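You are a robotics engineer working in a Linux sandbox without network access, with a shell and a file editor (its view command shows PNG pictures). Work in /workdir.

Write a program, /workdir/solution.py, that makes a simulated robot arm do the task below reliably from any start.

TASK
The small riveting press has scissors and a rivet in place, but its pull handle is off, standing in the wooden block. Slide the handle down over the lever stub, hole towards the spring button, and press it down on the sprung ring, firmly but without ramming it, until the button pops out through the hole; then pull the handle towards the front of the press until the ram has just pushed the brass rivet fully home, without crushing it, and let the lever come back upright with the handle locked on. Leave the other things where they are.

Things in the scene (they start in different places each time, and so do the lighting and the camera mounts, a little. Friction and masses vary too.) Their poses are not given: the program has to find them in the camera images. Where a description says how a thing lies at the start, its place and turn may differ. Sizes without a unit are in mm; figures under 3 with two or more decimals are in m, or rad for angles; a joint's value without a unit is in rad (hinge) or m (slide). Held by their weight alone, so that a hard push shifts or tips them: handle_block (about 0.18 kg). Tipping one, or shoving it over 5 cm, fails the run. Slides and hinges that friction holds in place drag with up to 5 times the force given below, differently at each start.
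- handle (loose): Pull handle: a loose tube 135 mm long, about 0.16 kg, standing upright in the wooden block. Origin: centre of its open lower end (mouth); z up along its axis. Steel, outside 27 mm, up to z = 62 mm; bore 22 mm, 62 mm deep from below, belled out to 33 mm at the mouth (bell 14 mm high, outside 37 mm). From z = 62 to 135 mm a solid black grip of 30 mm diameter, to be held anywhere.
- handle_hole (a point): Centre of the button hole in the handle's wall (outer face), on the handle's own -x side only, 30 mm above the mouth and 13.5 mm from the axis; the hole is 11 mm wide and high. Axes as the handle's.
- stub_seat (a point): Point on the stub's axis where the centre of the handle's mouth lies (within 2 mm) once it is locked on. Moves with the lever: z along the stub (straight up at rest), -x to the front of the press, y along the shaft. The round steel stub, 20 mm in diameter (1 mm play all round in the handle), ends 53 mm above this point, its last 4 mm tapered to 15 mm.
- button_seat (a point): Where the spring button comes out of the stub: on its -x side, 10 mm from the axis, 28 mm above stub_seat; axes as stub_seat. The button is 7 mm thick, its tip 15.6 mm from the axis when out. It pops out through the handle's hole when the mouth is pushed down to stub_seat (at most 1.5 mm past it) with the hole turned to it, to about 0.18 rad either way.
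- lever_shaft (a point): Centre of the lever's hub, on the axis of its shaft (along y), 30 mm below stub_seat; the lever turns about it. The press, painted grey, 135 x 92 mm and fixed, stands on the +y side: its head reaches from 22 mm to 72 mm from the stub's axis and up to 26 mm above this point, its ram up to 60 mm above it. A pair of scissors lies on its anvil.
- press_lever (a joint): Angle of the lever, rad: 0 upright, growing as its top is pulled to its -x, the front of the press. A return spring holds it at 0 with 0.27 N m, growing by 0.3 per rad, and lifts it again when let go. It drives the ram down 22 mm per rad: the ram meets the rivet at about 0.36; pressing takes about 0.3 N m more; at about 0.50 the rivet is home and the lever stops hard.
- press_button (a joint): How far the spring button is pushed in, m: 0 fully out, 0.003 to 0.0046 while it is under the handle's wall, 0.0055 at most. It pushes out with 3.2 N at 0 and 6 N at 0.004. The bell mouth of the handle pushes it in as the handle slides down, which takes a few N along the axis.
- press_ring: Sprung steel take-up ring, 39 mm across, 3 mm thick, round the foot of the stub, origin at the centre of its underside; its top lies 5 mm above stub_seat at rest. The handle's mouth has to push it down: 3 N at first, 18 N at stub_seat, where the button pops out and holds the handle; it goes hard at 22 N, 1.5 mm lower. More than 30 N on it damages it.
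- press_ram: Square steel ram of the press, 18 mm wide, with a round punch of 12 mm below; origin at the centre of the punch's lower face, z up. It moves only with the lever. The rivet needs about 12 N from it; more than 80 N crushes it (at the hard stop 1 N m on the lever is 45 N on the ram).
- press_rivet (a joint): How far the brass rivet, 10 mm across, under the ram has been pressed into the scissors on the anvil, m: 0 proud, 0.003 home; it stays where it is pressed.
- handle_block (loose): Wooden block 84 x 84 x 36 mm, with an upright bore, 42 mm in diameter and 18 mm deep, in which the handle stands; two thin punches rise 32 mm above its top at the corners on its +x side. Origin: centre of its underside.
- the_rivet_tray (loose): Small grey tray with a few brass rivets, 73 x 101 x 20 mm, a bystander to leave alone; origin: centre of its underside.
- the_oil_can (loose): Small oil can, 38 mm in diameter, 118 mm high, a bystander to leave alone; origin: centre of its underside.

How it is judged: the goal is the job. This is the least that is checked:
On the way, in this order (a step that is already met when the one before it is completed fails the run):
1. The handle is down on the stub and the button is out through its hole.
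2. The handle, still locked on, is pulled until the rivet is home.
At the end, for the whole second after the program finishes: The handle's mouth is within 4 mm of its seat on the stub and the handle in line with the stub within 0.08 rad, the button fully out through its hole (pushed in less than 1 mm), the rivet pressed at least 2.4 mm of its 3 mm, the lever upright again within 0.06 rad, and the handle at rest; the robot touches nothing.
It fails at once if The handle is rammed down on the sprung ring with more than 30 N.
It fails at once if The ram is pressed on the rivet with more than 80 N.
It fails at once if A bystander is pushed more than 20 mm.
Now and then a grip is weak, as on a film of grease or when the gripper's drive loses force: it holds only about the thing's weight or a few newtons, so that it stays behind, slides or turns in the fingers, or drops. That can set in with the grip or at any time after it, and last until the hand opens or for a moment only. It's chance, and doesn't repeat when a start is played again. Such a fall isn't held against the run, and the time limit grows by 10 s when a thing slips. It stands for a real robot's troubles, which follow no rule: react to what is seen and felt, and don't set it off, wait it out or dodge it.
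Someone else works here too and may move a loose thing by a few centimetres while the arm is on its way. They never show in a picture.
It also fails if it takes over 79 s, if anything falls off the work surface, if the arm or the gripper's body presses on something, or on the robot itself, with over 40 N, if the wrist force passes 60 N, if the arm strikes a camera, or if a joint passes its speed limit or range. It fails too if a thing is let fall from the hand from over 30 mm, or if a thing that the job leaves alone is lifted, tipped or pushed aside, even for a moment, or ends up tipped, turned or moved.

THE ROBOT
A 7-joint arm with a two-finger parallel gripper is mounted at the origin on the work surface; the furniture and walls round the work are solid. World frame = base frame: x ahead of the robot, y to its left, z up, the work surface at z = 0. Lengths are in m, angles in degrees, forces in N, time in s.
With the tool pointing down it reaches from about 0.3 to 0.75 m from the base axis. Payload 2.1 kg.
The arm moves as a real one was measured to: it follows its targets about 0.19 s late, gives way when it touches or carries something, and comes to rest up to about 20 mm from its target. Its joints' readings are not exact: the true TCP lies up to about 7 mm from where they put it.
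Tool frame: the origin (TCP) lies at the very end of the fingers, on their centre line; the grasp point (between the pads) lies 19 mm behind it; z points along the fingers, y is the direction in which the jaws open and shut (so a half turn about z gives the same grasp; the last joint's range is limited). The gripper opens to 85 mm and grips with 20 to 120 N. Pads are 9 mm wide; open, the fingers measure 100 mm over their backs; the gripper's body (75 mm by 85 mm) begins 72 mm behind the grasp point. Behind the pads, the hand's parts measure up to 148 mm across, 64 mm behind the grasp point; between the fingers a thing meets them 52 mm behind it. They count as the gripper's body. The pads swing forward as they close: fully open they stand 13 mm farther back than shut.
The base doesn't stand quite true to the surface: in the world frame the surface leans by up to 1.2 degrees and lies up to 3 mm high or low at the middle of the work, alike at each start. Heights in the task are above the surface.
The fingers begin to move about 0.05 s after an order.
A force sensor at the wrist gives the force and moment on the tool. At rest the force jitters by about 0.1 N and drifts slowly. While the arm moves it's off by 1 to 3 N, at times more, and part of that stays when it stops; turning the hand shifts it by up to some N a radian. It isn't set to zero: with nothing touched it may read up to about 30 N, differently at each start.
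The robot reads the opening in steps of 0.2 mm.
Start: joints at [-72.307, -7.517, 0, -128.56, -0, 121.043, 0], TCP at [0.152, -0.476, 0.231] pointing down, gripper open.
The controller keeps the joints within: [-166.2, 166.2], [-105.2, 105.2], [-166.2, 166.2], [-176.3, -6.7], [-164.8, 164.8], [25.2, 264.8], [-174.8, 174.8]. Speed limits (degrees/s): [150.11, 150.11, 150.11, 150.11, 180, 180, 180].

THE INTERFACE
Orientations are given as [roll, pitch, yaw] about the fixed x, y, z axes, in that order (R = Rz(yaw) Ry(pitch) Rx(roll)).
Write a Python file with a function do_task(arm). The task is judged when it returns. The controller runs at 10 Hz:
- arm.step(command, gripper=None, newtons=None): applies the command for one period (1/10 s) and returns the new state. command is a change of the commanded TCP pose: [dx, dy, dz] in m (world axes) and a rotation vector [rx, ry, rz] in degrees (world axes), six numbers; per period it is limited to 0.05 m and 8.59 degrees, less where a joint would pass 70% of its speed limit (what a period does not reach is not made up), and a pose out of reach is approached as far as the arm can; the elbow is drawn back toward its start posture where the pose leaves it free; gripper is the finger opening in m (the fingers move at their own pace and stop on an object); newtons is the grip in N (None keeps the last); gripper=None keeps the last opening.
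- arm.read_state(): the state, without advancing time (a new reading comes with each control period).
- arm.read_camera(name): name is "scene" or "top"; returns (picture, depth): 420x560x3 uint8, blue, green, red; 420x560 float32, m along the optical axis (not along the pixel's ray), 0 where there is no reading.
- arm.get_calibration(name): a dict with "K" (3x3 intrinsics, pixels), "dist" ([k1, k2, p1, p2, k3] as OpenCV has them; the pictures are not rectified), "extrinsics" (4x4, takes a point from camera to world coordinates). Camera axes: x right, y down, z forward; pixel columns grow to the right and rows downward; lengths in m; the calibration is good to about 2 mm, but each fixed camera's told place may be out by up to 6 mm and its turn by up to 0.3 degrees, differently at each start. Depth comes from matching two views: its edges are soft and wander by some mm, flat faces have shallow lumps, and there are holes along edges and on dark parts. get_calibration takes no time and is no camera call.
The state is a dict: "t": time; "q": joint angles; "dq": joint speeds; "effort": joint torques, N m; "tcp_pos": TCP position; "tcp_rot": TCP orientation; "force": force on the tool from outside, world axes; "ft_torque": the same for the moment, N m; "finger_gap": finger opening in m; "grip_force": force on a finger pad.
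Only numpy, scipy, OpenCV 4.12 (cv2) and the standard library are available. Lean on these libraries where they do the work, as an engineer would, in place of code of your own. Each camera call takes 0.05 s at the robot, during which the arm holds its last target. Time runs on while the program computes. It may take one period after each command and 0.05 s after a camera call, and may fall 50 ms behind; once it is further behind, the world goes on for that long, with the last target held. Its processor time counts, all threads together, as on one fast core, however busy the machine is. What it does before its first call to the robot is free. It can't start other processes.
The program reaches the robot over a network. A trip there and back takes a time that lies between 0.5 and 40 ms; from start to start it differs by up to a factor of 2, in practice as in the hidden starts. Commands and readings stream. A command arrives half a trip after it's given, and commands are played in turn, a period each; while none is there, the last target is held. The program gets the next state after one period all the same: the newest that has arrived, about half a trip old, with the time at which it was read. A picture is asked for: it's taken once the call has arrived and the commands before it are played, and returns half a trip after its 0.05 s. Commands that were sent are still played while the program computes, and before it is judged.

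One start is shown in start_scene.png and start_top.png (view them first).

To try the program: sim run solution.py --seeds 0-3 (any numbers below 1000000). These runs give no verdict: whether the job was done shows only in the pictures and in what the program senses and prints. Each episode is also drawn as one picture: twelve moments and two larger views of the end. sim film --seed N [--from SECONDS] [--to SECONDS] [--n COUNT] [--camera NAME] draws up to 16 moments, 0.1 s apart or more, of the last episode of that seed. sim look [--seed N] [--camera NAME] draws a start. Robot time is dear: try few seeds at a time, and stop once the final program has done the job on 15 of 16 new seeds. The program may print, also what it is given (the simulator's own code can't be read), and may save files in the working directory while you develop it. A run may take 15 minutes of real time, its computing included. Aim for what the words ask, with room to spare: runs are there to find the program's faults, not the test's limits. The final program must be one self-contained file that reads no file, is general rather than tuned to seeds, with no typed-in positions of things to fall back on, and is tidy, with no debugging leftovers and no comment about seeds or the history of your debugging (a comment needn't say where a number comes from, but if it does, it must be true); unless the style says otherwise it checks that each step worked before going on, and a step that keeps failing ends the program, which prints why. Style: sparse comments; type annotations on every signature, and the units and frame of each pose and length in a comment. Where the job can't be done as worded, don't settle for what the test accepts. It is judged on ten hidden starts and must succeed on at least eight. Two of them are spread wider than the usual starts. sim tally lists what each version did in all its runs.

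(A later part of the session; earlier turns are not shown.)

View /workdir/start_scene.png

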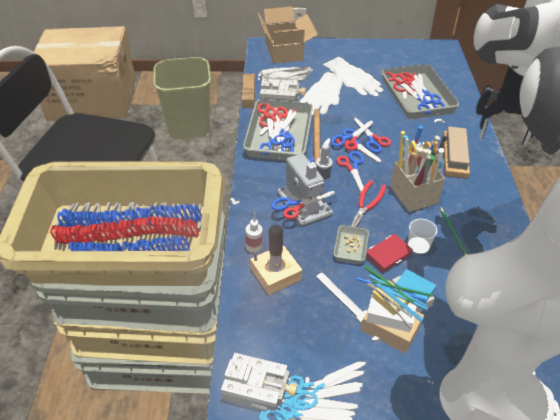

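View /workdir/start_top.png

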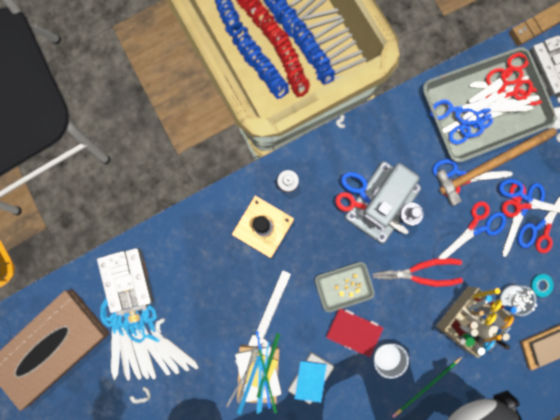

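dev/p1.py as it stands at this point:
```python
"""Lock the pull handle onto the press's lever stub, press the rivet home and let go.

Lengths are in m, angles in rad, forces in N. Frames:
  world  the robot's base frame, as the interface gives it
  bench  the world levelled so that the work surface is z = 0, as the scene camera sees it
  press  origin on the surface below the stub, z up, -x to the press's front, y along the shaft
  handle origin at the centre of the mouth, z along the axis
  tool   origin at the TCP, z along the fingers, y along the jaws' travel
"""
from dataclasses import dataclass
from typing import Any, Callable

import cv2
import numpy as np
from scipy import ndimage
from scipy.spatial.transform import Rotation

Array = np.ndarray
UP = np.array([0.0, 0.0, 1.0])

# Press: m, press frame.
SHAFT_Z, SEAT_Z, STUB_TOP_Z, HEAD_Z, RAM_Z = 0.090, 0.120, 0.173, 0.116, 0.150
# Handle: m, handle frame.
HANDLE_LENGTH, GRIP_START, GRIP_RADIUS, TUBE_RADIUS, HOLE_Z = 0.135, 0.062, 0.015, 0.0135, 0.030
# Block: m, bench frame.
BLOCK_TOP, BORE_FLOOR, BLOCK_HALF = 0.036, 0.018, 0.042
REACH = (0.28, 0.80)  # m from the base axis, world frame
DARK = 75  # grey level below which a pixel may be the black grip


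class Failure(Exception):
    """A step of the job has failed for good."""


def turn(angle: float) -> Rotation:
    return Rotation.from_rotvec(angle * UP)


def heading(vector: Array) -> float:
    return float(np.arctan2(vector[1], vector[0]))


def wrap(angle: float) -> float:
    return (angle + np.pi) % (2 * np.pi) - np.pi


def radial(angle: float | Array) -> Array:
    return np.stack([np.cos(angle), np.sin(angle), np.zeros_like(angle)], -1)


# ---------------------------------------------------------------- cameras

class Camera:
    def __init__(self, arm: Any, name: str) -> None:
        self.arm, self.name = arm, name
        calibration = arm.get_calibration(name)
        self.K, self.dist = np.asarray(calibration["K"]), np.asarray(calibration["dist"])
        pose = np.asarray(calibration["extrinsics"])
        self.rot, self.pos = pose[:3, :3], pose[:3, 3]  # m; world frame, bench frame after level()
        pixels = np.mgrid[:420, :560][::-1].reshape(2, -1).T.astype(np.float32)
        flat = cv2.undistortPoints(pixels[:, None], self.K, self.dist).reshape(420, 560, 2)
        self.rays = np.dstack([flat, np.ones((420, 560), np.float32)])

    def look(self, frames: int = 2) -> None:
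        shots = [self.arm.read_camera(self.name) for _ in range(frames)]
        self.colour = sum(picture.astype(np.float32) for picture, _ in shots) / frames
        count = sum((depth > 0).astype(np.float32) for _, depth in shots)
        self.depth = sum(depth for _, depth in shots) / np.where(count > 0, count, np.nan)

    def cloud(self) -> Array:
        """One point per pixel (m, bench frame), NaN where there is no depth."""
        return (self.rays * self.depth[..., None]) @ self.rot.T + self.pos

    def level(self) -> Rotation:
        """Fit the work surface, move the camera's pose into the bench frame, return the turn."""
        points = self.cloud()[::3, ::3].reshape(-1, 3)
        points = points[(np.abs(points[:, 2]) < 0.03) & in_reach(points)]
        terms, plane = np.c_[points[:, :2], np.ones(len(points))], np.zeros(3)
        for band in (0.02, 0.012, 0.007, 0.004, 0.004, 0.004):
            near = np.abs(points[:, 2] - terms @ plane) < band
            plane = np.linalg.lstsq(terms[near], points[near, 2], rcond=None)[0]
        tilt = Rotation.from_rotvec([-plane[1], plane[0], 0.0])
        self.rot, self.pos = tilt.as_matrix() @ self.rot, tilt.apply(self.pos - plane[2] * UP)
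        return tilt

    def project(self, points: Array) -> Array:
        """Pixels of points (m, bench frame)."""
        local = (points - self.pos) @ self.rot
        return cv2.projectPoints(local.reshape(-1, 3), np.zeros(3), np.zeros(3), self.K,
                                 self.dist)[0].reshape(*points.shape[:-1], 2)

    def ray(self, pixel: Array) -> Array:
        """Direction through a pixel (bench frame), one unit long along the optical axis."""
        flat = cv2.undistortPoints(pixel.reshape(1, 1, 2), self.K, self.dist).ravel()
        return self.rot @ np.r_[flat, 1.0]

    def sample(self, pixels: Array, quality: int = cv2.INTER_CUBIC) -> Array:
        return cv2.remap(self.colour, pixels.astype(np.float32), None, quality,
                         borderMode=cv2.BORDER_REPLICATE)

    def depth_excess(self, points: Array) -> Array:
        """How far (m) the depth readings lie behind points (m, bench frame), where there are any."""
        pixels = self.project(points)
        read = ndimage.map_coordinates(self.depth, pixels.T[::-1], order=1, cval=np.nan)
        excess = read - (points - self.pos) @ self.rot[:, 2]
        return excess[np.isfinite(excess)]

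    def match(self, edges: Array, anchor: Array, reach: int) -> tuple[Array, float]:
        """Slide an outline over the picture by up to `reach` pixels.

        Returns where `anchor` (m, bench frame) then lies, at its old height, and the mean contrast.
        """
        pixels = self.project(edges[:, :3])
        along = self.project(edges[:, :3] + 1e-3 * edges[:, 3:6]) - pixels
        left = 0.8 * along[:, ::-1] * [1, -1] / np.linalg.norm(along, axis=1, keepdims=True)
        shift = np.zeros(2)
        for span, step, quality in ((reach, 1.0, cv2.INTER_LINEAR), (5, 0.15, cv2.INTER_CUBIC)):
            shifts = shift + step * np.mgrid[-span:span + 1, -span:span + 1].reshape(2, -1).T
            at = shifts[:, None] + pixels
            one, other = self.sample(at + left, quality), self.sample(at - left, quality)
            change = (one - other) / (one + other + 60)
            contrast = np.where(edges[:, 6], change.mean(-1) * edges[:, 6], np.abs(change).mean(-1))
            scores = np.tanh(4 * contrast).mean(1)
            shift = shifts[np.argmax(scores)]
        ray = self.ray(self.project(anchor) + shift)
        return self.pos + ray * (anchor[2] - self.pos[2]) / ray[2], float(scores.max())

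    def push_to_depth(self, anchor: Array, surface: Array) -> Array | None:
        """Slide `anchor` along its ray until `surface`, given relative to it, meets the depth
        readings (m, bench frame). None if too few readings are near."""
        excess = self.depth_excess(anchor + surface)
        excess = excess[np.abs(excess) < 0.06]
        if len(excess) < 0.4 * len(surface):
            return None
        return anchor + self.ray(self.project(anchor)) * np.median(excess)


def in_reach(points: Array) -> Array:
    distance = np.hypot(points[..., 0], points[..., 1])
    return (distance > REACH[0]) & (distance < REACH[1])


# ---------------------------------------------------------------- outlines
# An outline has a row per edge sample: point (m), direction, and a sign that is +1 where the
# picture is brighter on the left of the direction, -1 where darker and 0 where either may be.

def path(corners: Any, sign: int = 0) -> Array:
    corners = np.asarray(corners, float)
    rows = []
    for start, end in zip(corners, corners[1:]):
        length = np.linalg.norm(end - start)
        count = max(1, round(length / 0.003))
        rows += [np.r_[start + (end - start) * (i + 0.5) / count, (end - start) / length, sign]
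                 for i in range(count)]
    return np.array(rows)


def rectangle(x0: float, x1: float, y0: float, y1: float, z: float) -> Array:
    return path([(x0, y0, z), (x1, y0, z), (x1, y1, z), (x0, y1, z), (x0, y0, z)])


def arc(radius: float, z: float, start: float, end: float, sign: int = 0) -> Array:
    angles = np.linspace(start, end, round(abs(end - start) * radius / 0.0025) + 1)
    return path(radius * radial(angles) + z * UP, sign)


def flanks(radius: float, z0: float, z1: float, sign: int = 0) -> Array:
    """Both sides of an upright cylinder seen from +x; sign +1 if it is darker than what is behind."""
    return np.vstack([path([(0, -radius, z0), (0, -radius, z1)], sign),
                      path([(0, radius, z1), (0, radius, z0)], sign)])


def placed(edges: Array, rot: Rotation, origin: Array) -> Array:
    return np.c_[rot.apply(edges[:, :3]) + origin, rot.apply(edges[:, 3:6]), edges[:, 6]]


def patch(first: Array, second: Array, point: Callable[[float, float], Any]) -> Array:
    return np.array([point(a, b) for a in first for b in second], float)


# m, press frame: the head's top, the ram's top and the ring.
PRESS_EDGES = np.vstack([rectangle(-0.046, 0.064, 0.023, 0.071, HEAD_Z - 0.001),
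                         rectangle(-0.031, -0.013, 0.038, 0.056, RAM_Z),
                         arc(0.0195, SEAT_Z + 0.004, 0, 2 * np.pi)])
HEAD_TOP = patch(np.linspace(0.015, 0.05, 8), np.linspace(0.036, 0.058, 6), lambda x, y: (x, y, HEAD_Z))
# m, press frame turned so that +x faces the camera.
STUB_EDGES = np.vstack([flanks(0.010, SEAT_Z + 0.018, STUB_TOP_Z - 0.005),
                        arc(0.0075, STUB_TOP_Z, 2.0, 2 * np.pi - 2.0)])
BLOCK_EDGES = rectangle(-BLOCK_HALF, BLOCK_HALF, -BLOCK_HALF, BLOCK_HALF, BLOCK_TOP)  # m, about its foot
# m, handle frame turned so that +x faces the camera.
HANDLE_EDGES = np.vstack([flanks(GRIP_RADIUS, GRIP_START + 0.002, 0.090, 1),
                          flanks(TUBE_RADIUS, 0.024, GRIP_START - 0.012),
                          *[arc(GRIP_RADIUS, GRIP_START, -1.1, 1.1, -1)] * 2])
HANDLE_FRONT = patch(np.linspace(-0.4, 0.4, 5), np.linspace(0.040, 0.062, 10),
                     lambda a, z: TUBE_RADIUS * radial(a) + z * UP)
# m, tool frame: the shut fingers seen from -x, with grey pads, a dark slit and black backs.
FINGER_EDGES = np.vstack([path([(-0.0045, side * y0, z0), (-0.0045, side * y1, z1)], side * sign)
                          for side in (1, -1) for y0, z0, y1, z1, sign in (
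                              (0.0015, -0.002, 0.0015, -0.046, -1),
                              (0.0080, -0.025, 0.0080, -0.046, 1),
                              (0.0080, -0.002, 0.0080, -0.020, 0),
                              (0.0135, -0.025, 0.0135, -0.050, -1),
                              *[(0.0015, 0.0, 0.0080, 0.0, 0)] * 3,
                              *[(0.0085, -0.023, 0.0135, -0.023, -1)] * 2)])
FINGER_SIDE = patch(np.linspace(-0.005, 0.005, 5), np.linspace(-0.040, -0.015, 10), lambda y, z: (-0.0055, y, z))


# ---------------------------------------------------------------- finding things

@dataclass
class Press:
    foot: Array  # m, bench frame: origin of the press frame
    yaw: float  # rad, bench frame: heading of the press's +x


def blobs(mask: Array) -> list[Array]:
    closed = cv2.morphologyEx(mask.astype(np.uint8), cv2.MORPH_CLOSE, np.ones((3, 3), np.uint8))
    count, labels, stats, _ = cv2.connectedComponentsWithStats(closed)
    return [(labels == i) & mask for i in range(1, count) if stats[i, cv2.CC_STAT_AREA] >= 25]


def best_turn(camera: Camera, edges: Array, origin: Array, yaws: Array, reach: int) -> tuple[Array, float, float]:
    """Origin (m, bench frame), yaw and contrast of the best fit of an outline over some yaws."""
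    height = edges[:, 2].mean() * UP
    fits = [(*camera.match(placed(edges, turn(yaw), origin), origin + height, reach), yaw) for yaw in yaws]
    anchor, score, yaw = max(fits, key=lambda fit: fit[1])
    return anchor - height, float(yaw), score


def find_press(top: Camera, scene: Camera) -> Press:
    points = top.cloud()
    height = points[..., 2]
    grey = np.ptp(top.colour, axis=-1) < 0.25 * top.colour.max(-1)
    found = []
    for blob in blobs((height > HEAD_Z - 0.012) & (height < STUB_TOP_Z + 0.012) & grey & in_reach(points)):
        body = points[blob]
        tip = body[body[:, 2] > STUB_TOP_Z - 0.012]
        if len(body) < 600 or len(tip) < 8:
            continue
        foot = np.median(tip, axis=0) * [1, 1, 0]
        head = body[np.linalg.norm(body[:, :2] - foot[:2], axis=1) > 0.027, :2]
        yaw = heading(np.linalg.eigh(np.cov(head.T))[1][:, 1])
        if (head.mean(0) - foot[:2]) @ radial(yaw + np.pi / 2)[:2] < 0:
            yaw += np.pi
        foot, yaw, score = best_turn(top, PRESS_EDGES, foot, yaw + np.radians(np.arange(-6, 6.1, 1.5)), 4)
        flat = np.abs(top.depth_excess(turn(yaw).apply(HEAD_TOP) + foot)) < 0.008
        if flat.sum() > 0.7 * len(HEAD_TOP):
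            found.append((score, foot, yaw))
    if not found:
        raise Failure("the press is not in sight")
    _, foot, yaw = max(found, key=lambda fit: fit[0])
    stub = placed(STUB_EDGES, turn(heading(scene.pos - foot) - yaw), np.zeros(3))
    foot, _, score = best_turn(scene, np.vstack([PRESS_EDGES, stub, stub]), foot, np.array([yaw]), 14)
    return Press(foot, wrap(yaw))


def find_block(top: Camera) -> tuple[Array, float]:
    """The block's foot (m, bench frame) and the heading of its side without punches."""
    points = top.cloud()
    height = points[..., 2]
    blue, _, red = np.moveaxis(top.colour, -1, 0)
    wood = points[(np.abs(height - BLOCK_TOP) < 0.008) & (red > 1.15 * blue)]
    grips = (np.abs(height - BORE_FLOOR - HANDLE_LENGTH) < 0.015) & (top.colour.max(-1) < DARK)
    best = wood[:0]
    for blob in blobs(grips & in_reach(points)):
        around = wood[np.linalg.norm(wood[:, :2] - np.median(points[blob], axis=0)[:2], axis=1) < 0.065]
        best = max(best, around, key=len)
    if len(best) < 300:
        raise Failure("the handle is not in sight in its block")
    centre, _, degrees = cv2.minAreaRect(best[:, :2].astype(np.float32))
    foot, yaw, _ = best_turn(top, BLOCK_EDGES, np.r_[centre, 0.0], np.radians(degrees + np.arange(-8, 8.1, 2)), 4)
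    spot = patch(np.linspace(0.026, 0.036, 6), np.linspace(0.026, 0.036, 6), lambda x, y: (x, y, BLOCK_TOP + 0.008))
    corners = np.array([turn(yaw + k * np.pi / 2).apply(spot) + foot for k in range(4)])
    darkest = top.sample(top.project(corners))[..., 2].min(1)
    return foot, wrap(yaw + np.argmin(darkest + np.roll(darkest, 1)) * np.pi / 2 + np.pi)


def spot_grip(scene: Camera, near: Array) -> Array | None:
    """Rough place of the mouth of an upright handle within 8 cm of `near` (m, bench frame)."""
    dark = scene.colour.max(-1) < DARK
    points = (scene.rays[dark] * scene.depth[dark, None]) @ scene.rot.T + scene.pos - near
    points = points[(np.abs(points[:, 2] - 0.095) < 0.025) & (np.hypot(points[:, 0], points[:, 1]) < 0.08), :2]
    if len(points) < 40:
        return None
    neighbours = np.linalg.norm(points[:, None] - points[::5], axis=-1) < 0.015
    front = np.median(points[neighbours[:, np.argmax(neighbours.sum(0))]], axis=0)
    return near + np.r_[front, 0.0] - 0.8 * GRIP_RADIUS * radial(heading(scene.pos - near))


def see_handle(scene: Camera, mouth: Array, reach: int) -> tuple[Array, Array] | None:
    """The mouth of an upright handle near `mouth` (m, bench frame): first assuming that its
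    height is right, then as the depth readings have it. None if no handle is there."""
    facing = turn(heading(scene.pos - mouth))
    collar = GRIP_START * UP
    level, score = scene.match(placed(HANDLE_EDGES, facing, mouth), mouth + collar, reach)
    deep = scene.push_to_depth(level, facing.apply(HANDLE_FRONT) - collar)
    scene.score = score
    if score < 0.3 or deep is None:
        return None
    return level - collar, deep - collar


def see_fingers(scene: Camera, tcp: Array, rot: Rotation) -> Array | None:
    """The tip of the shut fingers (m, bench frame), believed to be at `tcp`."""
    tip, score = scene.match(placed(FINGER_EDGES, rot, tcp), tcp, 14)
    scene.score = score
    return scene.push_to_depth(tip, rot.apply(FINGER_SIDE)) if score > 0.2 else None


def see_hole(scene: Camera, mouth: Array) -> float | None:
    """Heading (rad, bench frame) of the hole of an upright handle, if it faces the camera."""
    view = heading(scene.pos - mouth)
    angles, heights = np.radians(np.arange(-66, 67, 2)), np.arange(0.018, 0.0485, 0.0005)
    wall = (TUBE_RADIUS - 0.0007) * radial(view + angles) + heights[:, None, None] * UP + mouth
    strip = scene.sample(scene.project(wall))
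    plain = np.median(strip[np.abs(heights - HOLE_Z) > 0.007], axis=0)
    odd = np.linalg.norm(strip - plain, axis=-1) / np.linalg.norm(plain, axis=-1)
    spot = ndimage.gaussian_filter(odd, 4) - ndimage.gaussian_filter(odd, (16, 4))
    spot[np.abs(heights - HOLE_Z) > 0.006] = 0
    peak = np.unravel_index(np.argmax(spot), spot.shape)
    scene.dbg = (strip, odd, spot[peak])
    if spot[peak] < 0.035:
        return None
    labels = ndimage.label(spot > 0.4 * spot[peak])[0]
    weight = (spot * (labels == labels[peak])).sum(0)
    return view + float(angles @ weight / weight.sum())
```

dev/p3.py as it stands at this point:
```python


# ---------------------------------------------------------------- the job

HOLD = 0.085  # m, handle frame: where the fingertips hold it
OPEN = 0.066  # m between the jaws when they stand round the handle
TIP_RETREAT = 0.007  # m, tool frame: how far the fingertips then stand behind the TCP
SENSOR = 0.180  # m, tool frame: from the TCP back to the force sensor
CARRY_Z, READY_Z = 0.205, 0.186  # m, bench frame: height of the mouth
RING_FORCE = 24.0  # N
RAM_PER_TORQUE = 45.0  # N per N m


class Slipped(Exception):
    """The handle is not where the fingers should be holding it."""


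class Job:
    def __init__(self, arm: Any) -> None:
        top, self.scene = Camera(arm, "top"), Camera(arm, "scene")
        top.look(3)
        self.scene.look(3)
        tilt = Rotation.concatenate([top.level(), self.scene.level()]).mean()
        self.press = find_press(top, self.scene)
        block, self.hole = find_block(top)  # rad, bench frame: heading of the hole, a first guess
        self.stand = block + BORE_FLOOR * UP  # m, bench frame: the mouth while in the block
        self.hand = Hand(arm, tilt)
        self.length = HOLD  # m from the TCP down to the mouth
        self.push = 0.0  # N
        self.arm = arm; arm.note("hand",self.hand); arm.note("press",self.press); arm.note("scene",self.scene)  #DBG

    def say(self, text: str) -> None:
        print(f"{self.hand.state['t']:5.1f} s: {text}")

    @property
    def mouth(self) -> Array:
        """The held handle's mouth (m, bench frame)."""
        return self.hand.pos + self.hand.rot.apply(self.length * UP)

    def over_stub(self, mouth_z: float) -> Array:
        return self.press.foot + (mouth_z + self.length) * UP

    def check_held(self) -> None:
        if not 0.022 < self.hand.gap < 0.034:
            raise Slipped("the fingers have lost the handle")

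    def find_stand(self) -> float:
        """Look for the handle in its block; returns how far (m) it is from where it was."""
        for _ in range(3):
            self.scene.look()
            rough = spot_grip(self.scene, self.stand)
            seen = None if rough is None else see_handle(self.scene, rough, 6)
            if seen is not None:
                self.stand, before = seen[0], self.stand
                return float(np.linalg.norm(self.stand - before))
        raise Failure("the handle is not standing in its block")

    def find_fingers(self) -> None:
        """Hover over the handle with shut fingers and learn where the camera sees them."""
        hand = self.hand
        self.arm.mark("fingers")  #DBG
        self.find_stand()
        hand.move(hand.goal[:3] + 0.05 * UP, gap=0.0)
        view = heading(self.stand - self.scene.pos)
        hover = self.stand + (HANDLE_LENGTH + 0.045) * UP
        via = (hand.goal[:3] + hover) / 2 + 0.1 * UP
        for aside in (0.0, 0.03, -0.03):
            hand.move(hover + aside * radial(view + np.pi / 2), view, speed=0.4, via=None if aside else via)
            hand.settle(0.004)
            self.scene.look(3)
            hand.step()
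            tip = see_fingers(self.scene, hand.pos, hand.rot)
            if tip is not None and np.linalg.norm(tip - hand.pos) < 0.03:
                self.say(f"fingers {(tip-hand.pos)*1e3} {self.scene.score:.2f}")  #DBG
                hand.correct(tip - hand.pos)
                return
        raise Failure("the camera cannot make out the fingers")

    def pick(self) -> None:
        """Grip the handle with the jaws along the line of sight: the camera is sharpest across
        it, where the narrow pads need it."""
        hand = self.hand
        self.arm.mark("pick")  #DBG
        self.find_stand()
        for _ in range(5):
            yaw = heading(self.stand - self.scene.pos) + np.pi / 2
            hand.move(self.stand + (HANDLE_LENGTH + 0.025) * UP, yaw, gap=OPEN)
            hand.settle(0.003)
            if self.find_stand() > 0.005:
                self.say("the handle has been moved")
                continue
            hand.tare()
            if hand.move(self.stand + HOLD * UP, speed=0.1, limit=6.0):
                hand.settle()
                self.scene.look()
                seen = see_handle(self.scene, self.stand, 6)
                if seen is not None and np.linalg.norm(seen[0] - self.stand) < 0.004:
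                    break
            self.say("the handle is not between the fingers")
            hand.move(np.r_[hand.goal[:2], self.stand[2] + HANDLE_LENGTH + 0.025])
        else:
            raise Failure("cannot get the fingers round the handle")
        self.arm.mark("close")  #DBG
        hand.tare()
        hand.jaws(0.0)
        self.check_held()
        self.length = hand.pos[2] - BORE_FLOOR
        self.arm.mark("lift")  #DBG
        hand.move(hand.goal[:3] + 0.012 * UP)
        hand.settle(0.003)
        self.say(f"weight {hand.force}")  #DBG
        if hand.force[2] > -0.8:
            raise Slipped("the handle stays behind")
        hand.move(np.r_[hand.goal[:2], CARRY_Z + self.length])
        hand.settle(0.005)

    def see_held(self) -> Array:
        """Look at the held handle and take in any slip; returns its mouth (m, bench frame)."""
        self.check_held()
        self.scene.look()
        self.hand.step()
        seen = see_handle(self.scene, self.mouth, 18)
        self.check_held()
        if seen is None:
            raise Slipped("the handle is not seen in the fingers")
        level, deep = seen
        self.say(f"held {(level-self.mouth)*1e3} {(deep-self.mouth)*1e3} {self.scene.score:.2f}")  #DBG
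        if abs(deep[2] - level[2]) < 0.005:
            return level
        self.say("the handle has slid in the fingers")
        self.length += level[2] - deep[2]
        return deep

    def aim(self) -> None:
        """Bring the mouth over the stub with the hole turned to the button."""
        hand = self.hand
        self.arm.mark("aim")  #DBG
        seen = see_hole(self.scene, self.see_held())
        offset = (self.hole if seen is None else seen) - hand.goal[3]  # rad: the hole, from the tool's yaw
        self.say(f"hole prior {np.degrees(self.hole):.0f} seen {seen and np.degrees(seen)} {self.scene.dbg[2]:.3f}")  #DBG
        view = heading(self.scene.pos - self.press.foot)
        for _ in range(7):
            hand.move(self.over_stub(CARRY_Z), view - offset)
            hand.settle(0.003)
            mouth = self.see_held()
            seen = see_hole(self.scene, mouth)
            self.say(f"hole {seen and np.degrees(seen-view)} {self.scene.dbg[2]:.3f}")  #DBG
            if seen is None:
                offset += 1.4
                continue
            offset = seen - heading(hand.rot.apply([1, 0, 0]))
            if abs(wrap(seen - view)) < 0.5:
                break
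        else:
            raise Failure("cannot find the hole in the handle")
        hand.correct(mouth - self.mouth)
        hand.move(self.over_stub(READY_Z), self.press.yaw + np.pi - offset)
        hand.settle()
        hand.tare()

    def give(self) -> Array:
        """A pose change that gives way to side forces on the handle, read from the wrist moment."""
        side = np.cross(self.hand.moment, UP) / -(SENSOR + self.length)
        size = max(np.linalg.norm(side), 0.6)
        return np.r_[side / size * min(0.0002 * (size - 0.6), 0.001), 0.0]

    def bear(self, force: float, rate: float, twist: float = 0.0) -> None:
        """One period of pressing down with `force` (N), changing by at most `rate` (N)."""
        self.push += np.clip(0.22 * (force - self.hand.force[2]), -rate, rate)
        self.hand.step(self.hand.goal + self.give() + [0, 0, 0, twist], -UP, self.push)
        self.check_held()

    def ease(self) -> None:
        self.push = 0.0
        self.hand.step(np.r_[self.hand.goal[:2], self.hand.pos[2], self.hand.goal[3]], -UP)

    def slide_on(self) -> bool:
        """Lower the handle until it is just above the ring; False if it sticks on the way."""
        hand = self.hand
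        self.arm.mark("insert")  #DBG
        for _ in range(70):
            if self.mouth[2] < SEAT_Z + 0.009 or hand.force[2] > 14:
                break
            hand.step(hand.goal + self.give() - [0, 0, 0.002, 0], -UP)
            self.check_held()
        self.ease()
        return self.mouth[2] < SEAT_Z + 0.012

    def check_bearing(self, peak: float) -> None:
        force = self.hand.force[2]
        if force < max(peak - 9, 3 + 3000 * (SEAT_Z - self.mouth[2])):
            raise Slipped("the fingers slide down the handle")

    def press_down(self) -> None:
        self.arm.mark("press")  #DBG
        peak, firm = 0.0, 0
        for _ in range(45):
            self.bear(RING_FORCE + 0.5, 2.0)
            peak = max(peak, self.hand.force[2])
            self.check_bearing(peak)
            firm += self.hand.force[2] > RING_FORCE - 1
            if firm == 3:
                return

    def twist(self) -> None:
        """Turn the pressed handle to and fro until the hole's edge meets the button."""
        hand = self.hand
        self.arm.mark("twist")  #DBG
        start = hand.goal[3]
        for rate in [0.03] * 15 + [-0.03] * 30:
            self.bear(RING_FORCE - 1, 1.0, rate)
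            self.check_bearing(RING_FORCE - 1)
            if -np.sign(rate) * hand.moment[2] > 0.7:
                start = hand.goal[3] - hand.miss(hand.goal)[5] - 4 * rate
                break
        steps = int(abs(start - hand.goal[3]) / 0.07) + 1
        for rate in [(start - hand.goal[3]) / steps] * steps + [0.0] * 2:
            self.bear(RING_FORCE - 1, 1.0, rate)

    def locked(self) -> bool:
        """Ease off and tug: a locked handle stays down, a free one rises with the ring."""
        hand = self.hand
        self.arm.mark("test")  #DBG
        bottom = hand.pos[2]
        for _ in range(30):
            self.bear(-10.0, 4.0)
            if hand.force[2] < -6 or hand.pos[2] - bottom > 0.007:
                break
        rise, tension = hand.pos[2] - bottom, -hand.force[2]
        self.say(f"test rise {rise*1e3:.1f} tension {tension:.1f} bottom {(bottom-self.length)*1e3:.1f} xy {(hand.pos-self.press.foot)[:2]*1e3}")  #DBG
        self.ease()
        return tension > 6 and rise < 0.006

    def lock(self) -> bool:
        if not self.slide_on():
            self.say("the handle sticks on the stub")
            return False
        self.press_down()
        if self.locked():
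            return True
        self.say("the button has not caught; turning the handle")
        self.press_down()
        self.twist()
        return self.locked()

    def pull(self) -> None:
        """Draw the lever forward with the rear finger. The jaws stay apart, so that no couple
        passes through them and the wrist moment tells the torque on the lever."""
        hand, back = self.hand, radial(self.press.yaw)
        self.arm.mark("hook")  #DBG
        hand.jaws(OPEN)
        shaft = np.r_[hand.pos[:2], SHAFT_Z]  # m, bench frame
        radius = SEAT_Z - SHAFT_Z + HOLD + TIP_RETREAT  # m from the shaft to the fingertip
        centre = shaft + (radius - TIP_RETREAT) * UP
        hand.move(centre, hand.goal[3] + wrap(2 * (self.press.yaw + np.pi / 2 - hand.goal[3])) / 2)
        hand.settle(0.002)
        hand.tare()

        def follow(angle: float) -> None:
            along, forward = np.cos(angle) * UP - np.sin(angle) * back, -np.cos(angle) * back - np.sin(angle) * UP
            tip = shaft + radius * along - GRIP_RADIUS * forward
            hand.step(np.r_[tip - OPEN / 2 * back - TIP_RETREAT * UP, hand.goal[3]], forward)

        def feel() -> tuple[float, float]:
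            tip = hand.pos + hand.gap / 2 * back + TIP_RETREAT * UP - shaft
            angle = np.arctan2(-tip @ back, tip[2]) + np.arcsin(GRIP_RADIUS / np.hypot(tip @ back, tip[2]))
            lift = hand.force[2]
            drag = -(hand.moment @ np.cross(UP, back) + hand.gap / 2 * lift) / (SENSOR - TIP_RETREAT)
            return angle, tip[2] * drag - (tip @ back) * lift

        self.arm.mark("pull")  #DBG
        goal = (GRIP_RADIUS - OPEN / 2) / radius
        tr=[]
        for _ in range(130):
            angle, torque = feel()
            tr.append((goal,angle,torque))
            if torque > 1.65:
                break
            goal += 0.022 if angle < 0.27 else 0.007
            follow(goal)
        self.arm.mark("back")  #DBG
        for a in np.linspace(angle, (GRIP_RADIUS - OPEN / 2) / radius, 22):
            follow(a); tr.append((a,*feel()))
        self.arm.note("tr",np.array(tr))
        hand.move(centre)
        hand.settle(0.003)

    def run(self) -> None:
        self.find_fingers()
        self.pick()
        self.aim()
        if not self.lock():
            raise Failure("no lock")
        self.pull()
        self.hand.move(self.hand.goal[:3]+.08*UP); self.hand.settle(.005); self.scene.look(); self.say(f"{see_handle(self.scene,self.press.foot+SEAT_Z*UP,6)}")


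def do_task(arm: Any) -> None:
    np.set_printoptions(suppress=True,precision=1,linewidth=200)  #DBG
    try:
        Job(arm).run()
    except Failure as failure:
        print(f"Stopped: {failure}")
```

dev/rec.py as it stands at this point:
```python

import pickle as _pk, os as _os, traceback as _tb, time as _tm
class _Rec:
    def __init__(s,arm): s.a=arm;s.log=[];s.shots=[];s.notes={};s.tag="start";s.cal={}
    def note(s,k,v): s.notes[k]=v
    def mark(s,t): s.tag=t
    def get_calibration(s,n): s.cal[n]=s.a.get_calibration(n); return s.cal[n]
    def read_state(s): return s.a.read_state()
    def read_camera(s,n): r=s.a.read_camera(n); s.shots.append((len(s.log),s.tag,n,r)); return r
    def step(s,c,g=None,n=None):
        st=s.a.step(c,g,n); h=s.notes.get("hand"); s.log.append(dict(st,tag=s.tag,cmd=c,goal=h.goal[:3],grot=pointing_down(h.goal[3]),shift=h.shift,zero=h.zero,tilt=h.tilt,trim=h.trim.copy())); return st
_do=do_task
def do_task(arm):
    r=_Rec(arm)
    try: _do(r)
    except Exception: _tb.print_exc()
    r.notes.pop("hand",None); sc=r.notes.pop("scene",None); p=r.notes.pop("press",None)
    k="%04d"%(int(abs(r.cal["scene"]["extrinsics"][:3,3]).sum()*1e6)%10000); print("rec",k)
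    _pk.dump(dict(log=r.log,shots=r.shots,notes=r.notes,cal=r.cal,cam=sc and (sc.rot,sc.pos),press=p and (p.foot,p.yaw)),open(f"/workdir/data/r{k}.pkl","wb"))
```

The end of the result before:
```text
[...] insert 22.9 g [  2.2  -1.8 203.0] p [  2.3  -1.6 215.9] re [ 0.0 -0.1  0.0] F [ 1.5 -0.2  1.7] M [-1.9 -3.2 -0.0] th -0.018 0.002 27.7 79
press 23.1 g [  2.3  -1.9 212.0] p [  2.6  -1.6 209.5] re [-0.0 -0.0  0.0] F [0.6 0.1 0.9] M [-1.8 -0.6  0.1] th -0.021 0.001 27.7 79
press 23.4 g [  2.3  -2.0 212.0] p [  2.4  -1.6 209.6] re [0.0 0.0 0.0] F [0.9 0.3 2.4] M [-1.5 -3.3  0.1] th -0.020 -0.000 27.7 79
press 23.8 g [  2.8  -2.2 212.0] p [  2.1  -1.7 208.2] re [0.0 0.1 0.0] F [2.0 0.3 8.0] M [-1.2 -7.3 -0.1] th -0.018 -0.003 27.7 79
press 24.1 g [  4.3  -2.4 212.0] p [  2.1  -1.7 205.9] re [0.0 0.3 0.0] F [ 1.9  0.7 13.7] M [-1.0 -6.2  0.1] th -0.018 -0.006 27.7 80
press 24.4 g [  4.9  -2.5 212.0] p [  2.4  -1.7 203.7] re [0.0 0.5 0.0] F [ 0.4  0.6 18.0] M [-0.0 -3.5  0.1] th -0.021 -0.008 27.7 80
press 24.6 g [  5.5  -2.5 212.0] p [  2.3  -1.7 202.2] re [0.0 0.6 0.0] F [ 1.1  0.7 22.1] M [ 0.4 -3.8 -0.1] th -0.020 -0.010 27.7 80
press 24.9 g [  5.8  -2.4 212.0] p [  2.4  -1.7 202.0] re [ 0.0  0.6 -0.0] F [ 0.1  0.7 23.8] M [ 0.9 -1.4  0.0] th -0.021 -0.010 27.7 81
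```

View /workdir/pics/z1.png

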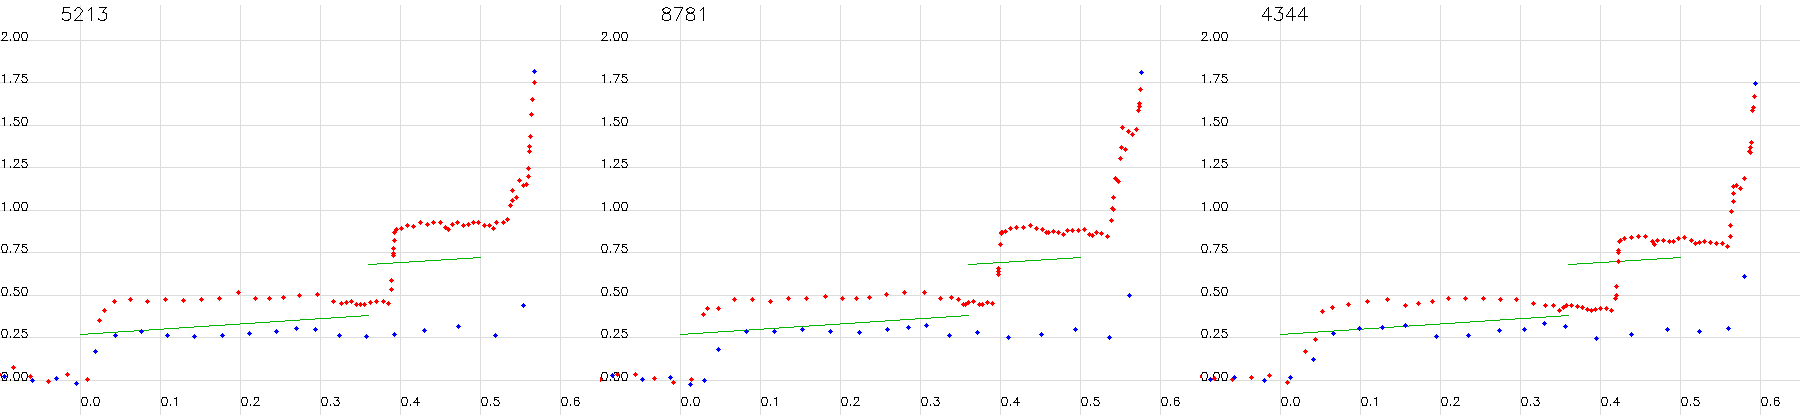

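```bash
cd /workdir/dev; python3 - <<'E'
s=open("p1.py").read()
s=s.replace("DARK = 75 ","DARK = 100 ")
s=s[:s.index("def spot_grip")]+'''def spot_grip(scene: Camera, near: Array) -> Array | None:
    """Rough place of the mouth of an upright handle within 8 cm of `near` (m, bench frame)."""
    grey = scene.colour.max(-1)
    dark = grey < DARK
    points = (scene.rays[dark] * scene.depth[dark, None]) @ scene.rot.T + scene.pos - near
    keep = (np.abs(points[:, 2] - 0.095) < 0.025) & (np.hypot(points[:, 0], points[:, 1]) < 0.08)
    if keep.sum() < 40:
        return None
    points, blackness = points[keep, :2], (grey[dark][keep] + 10) ** -2
    neighbours = np.linalg.norm(points[::5, None] - points, axis=-1) < 0.015
    front = np.median(points[neighbours[np.argmax(neighbours @ blackness)]], axis=0)
    return near + np.r_[front, 0.0] - 0.7 * GRIP_RADIUS * radial(heading(scene.pos - near))


'''+s[s.index("def see_handle"):]
open("p1.py","w").write(s)

s=open("p3.py").read()
s=s.replace("SENSOR = 0.180  # m, tool frame: from the TCP back to the force sensor","SENSOR = 0.298  # m, tool frame: from the TCP back to the point that moments refer to")
s=s.replace("RAM_PER_TORQUE","WEIGHT = 1.6  # N\nRAM_LIMIT = 68.0  # N\nRAM_PER_TORQUE",1)
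s=s.replace("        self.length = HOLD ","        self.axis = self.press.foot[:2]  # m, bench frame: the TCP when in line with the stub\n        self.length = HOLD ")
s=s.replace('''        if hand.force[2] > -0.8:
''','''        if hand.force[2] > -WEIGHT / 2:
            hand.move(hand.goal[:3] - 0.012 * UP, limit=6.0)
''')
s=s.replace('''            raise Slipped("the handle is not seen in the fingers")''','''            self.say("the camera cannot make out the held handle")
            return self.mouth''')
s=s.replace('''        hand.settle()
        hand.tare()

    def give''','''        hand.settle(0.002)
        hand.correct(self.see_held() - self.mouth)
        hand.move(self.over_stub(READY_Z))
        hand.settle(0.0015)
        hand.tare()

    def give''')
s=s.replace('''        size = max(np.linalg.norm(side), 0.6)
        return np.r_[side / size * min(0.0002 * (size - 0.6), 0.001), 0.0]''','''        slack = 0.4 + 0.04 * abs(self.hand.force[2])
        size = max(np.linalg.norm(side), slack)
        return np.r_[side / size * min(0.0003 * (size - slack), 0.001), 0.0]''')
s=s.replace("max(peak - 9, 3 + 3000 * (SEAT_Z - self.mouth[2]))","max(peak - 9, 3000 * (SEAT_Z - self.mouth[2]) - 3)")
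s=s[:s.index("    def lock(self)")]+'''    def lock(self) -> bool:
        """Slide the handle on and press it until the button holds it."""
        if not self.slide_on():
            if (self.find_on_stub() or np.inf) < self.mouth[2] - 0.008:
                raise Slipped("the handle has slid down the stub")
            self.say("the handle sticks on the stub")
            return False
        self.axis = self.hand.pos[:2]
        self.press_down()
        if self.locked():
            return True
        self.say("the button has not caught; turning the handle")
        self.press_down()
        self.twist()
        return self.locked()

    def find_on_stub(self) -> float | None:
        """Height (m, bench frame) of the mouth if the handle stands on the stub."""
        self.scene.look()
        foot, eye = self.press.foot, self.scene.pos
        seen = see_handle(self.scene, foot + (SEAT_Z + 0.02) * UP, 12)
        if seen is None or np.linalg.norm((seen[1] - foot)[:2]) > 0.012:
            return None
        ray = seen[0] + GRIP_START * UP - eye
        height = eye[2] + ray[2] * ((foot - eye)[:2] @ ray[:2]) / (ray[:2] @ ray[:2]) - GRIP_START
        return height if height < STUB_TOP_Z - 0.01 else None

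    def regrip(self, mouth_z: float) -> None:
        """Take a fresh grip on the handle, which stands on the stub at `mouth_z` (m, bench frame)."""
        hand = self.hand
        self.arm.mark("regrip")  #DBG
        hand.move(np.r_[self.axis, hand.goal[2]])
        hand.settle(0.003)
        hand.tare()
        if not hand.move(np.r_[self.axis, mouth_z + HOLD], speed=0.1, limit=8.0):
            raise Failure("cannot get the fingers round the handle on the stub")
        hand.settle()
        hand.tare()
        hand.zero[2] -= WEIGHT
        hand.jaws(0.0)
        self.check_held()
        self.length = hand.pos[2] - mouth_z

    def recover(self) -> None:
        """Let go, find the handle and take it up again."""
        hand = self.hand
        self.arm.mark("recover")  #DBG
        self.ease()
        hand.jaws(OPEN)
        mouth_z = self.find_on_stub()
        if mouth_z is not None:
            self.regrip(mouth_z)
            return
        if hand.goal[2] < CARRY_Z:
            hand.move(np.r_[hand.goal[:2], BORE_FLOOR + HANDLE_LENGTH + 0.025])
        self.pick()
        self.aim()

    def retry(self) -> None:
        """Draw the handle off the stub and aim afresh."""
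        self.arm.mark("retry")  #DBG
        if self.hand.move(np.r_[self.hand.goal[:2], CARRY_Z + self.length], speed=0.08, limit=10.0):
            self.aim()

    def mount(self) -> None:
        begin = self.fetch
        for _ in range(6):
            try:
                begin()
                if self.lock():
                    self.say("the handle is locked on")
                    return
                begin = self.retry
            except Slipped as slip:
                self.say(str(slip))
                begin = self.recover
        raise Failure("the handle does not lock on")

    def fetch(self) -> None:
        self.pick()
        self.aim()

    def pull(self) -> bool:
        """Draw the lever forward with the rear finger and lead it back; True if the rivet is home.

        The jaws stay apart, so that no couple passes through them and the wrist moment tells the
        torque on the lever.
        """
        hand, back = self.hand, radial(self.press.yaw)
        self.arm.mark("hook")  #DBG
        shaft = np.r_[self.axis, SHAFT_Z]  # m, bench frame
        centre = np.r_[self.axis, SEAT_Z + HOLD]  # m, bench frame
        radius = centre[2] + TIP_RETREAT - SHAFT_Z  # m from the shaft to the fingertip
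        hand.move(centre, hand.goal[3] + wrap(2 * (self.press.yaw + np.pi / 2 - hand.goal[3])) / 2)
        hand.settle(0.002)
        hand.tare()

        def follow(angle: float, springy: bool) -> None:
            along = np.cos(angle) * UP - np.sin(angle) * back
            forward = -np.cos(angle) * back - np.sin(angle) * UP
            tcp = shaft + radius * along - GRIP_RADIUS * forward - OPEN / 2 * back - TIP_RETREAT * UP
            hand.step(np.r_[tcp, hand.goal[3]], forward if springy else None)

        def feel() -> tuple[float, float]:
            """The lever's angle, and the torque on it as a force (N) at the ram."""
            tip = hand.pos + hand.gap / 2 * back + TIP_RETREAT * UP - shaft
            angle = np.arctan2(-tip @ back, tip[2]) + np.arcsin(GRIP_RADIUS / np.hypot(tip @ back, tip[2]))
            lift = hand.force[2]
            drag = -(hand.moment @ np.cross(UP, back) + hand.gap / 2 * lift) / (SENSOR - TIP_RETREAT)
            return angle, RAM_PER_TORQUE * (tip[2] * drag - (tip @ back) * lift)

        self.arm.mark("pull")  #DBG
        goal = start = (GRIP_RADIUS - OPEN / 2) / radius
        trace, home = [], False
        tr=[]  #DBG
        while goal < 1.0:
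            angle, load = feel()
            tr.append((goal,angle,load/45))  #DBG
            trace.append((angle, load))
            ram, home = read_stroke(np.array(trace))
            if home or ram > RAM_LIMIT or angle > 0.66:
                break
            goal += 0.022 if angle < 0.27 else 0.007
            follow(goal, True)
        self.say(f"lever at {angle:.2f} rad, {ram:.0f} N on the ram")
        self.arm.mark("back")  #DBG
        for goal in np.linspace(angle, start, 24):
            follow(goal, goal > angle - 0.1)
            tr.append((goal,feel()[0],feel()[1]/45))  #DBG
        self.arm.note("tr",np.array(tr))  #DBG
        hand.move(centre)
        hand.settle(0.003)
        return home

    def run(self) -> None:
        self.find_fingers()
        self.mount()
        self.hand.jaws(OPEN)
        home = self.pull() or self.pull()
        self.arm.mark("leave")  #DBG
        self.hand.move(self.hand.goal[:3] + 0.08 * UP)
        self.hand.settle(0.005)
        if not home:
            raise Failure("the rivet does not go home")
        mouth_z = self.find_on_stub()
        self.say(f"end z {mouth_z}")  #DBG
        if mouth_z is None or abs(mouth_z - SEAT_Z) > 0.012:
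            raise Failure("the handle is not seen upright on its seat")
        self.say("the rivet is home and the lever upright")


def read_stroke(trace: Array) -> tuple[float, bool]:
    """Force on the ram (N) and whether the rivet is home, from rows of lever angle and load.

    The load is level on the spring, steps up at the rivet, stays level while the rivet moves
    and rises again at the stop.
    """
    angle, load = trace.T
    spring = load[(angle > 0.12) & (angle < 0.30)]
    if len(spring) < 3:
        return load[-1], False
    ram = load - np.median(spring)
    touching = (angle > 0.30) & (ram > 5)
    if not touching.any():
        return ram[-1], False
    travel = angle - angle[np.flatnonzero(~touching)[-1]]
    moving = ram[(travel > 0.03) & (travel < 0.11)]
    return ram[-1], len(moving) > 0 and travel[-1] > 0.125 and ram[-1] > np.median(moving) + 12


'''+s[s.index("def do_task"):]
open("p3.py","w").write(s)
E
cat p1.py p2.py p3.py rec.py > proto.py; cd ..; sim run dev/proto.py --seeds 4-11
```

```text
seed 4: ran (30.64 s, 0.09 s of it while the program computed)
  peaks (forces smoothed over 0.04 s; joint_speed as a share of its limit): {'wrist_N': 0.71, 'joint_speed': 0.37}
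  printed:
      5.7 s: fingers [-4.5  6.6 -4.4] 0.58
     11.0 s: the handle is not between the fingers
     15.3 s: the handle is not between the fingers
     19.6 s: the handle is not between the fingers
     23.9 s: the handle is not between the fingers
     28.2 s: the handle is not between the fingers
    Stopped: cannot get the fingers round the handle
    rec 3118
seed 5: ran (43.1 s, 0.14 s of it while the program computed)
  peaks (forces smoothed over 0.04 s; joint_speed as a share of its limit): {'wrist_N': 22.19, 'joint_speed': 0.38}
  printed:
      5.2 s: fingers [ 2.8  3.5 -8.3] 0.58
     12.7 s: weight [-0.3 -0.7 -1.7]
     14.7 s: held [0.6 2.3 0. ] [0.  3.3 1. ] 0.67
     14.7 s: hole prior 161 seen 149.59148613030436 0.213
     17.9 s: held [3.5 3.3 0. ] [ 3.6  3.2 -0.1] 0.69
     17.9 s: hole -0.5046366773471891 0.218
     19.9 s: held [-0.3 -0.2  0. ] [-0.8  0.8  0.8] 0.78
     27.1 s: test rise 3.9 tension 6.7 bottom 117.4 xy [ 1.5 -2. ]
     27.2 s: the handle is locked on
     37.3 s: lever at 0.54 rad, 23 N on the ram
     41.6 s: end z 0.12273119080308187
     41.6 s: the rivet is home and the lever upright
    rec 1340
seed 6: ran (44.09 s, 0.17 s of it while the program computed)
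  peaks (forces smoothed over 0.04 s; joint_speed as a share of its limit): {'wrist_N': 22.54, 'joint_speed': 0.38}
  printed:
      5.9 s: fingers [ 1.9  7.6 -2.3] 0.60
     13.3 s: weight [-0.1 -0.3 -2.2]
     15.4 s: held [ 1.8  0.5 -0. ] [1.3 1.3 1. ] 0.63
     15.4 s: hole prior 170 seen 177.70498695863833 0.113
     18.2 s: held [6.8 0.4 0. ] [6.2 1.6 1.1] 0.55
     18.2 s: hole 8.03322632526135 0.221
     19.9 s: held [-0.9 -1.6 -0. ] [-1.3 -0.7  0.8] 0.58
     27.5 s: test rise 3.5 tension 7.1 bottom 117.3 xy [ 1.5 -3.9]
     27.6 s: the handle is locked on
     38.3 s: lever at 0.54 rad, 23 N on the ram
     42.6 s: end z 0.12414816094638864
     42.6 s: the rivet is home and the lever upright
    rec 6217
seed 7: ran (31.44 s, 0.16 s of it while the program computed)
  peaks (forces smoothed over 0.04 s; joint_speed as a share of its limit): {'wrist_N': 0.74, 'joint_speed': 0.38}
  printed:
      5.8 s: fingers [-6.5  4.  -1.8] 0.65
     11.2 s: the handle is not between the fingers
     15.5 s: the handle is not between the fingers
     19.9 s: the handle is not between the fingers
     24.3 s: the handle is not between the fingers
     29.0 s: the handle is not between the fingers
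    Stopped: cannot get the fingers round the handle
    rec 5062
seed 8: ran (43.41 s, 0.12 s of it while the program computed)
  peaks (forces smoothed over 0.04 s; joint_speed as a share of its limit): {'wrist_N': 22.22, 'joint_speed': 0.38}
  printed:
      5.6 s: fingers [ 3.3  4.3 -2.6] 0.61
     13.5 s: weight [ 0.  -0.1 -1.5]
     15.5 s: held [ 0.9  1.1 -0. ] [0.4 1.9 0.9] 0.61
     15.5 s: hole prior 154 seen 151.75553925660458 0.194
     18.1 s: held [4.6 2.4 0. ] [ 5.8  0.1 -2. ] 0.60
     18.1 s: hole -1.9667384941888684 0.211
     20.0 s: held [-0.8 -2.3  0. ] [-0.6 -2.7 -0.3] 0.62
     27.5 s: test rise 3.6 tension 6.9 bottom 117.2 xy [ 2.8 -5.3]
     27.6 s: the handle is locked on
     37.6 s: lever at 0.55 rad, 24 N on the ram
     41.9 s: end z 0.12498924364801162
     41.9 s: the rivet is home and the lever upright
    rec 0075
seed 9: ran (31.47 s, 0.1 s of it while the program computed)
  peaks (forces smoothed over 0.04 s; joint_speed as a share of its limit): {'wrist_N': 0.75, 'joint_speed': 0.37}
  printed:
      6.1 s: fingers [-5.3  4.1 -5.9] 0.69
     11.2 s: the handle is not between the fingers
     15.4 s: the handle is not between the fingers
     19.7 s: the handle is not between the fingers
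     24.3 s: the handle is not between the fingers
     29.0 s: the handle is not between the fingers
    Stopped: cannot get the fingers round the handle
    rec 4895
seed 10: ran (44.09 s, 0.11 s of it while the program computed)
  peaks (forces smoothed over 0.04 s; joint_speed as a share of its limit): {'wrist_N': 22.13, 'joint_speed': 0.37}
  printed:
      5.7 s: fingers [-2.9  7.8 -2.5] 0.60
     13.3 s: weight [ 0.1  0.3 -1.9]
     15.3 s: held [ 1.9 -0.7  0. ] [1.5 0.  1. ] 0.64
     15.3 s: hole prior -153 seen None 0.031
     18.3 s: held [4.1 0.4 0. ] [ 6.2 -3.1 -3. ] 0.69
     18.3 s: hole -10.34818575071868 0.169
     20.5 s: held [ 0.8 -0.1 -0. ] [ 2.6 -3.  -2.6] 0.63
     27.8 s: test rise 3.6 tension 6.7 bottom 118.6 xy [ 2.3 -2.4]
     27.9 s: the handle is locked on
     38.4 s: lever at 0.54 rad, 24 N on the ram
     42.6 s: end z 0.12373484979290833
     42.6 s: the rivet is home and the lever upright
    rec 2395
seed 11: ran (44.82 s, 0.2 s of it while the program computed)
  peaks (forces smoothed over 0.04 s; joint_speed as a share of its limit): {'wrist_N': 22.07, 'joint_speed': 0.37}
  printed:
      6.1 s: fingers [-5.2 -0.2 -3.9] 0.71
     13.6 s: weight [-0.6  0.1 -1.8]
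     15.7 s: held [2.5 1.6 0. ] [0.3 5.1 4.1] 0.69
     15.7 s: hole prior 177 seen 173.2230826364011 0.158
     19.1 s: held [ 6.3  0.4 -0. ] [5.1 2.5 1.8] 0.62
     19.1 s: hole -0.25146074501583254 0.247
     20.9 s: held [-1.1  1.8  0. ] [-3.1  5.3  3.1] 0.59
     29.2 s: test rise 3.8 tension 7.0 bottom 117.5 xy [ 1.8 -2.8]
     29.4 s: the handle is locked on
     39.0 s: lever at 0.54 rad, 25 N on the ram
     43.4 s: end z 0.12449488582222695
     43.4 s: the rivet is home and the lever upright
    rec 7328
seed 4 drawn, picture: /workdir/pics/film_20_4.png
seed 5 drawn, picture: /workdir/pics/film_20_5.png
seed 6 drawn, picture: /workdir/pics/film_20_6.png
seed 7 drawn, picture: /workdir/pics/film_20_7.png
seed 8 drawn, picture: /workdir/pics/film_20_8.png
seed 9 drawn, picture: /workdir/pics/film_20_9.png
seed 10 drawn, picture: /workdir/pics/film_20_10.png
seed 11 drawn, picture: /workdir/pics/film_20_11.png
8 run
```

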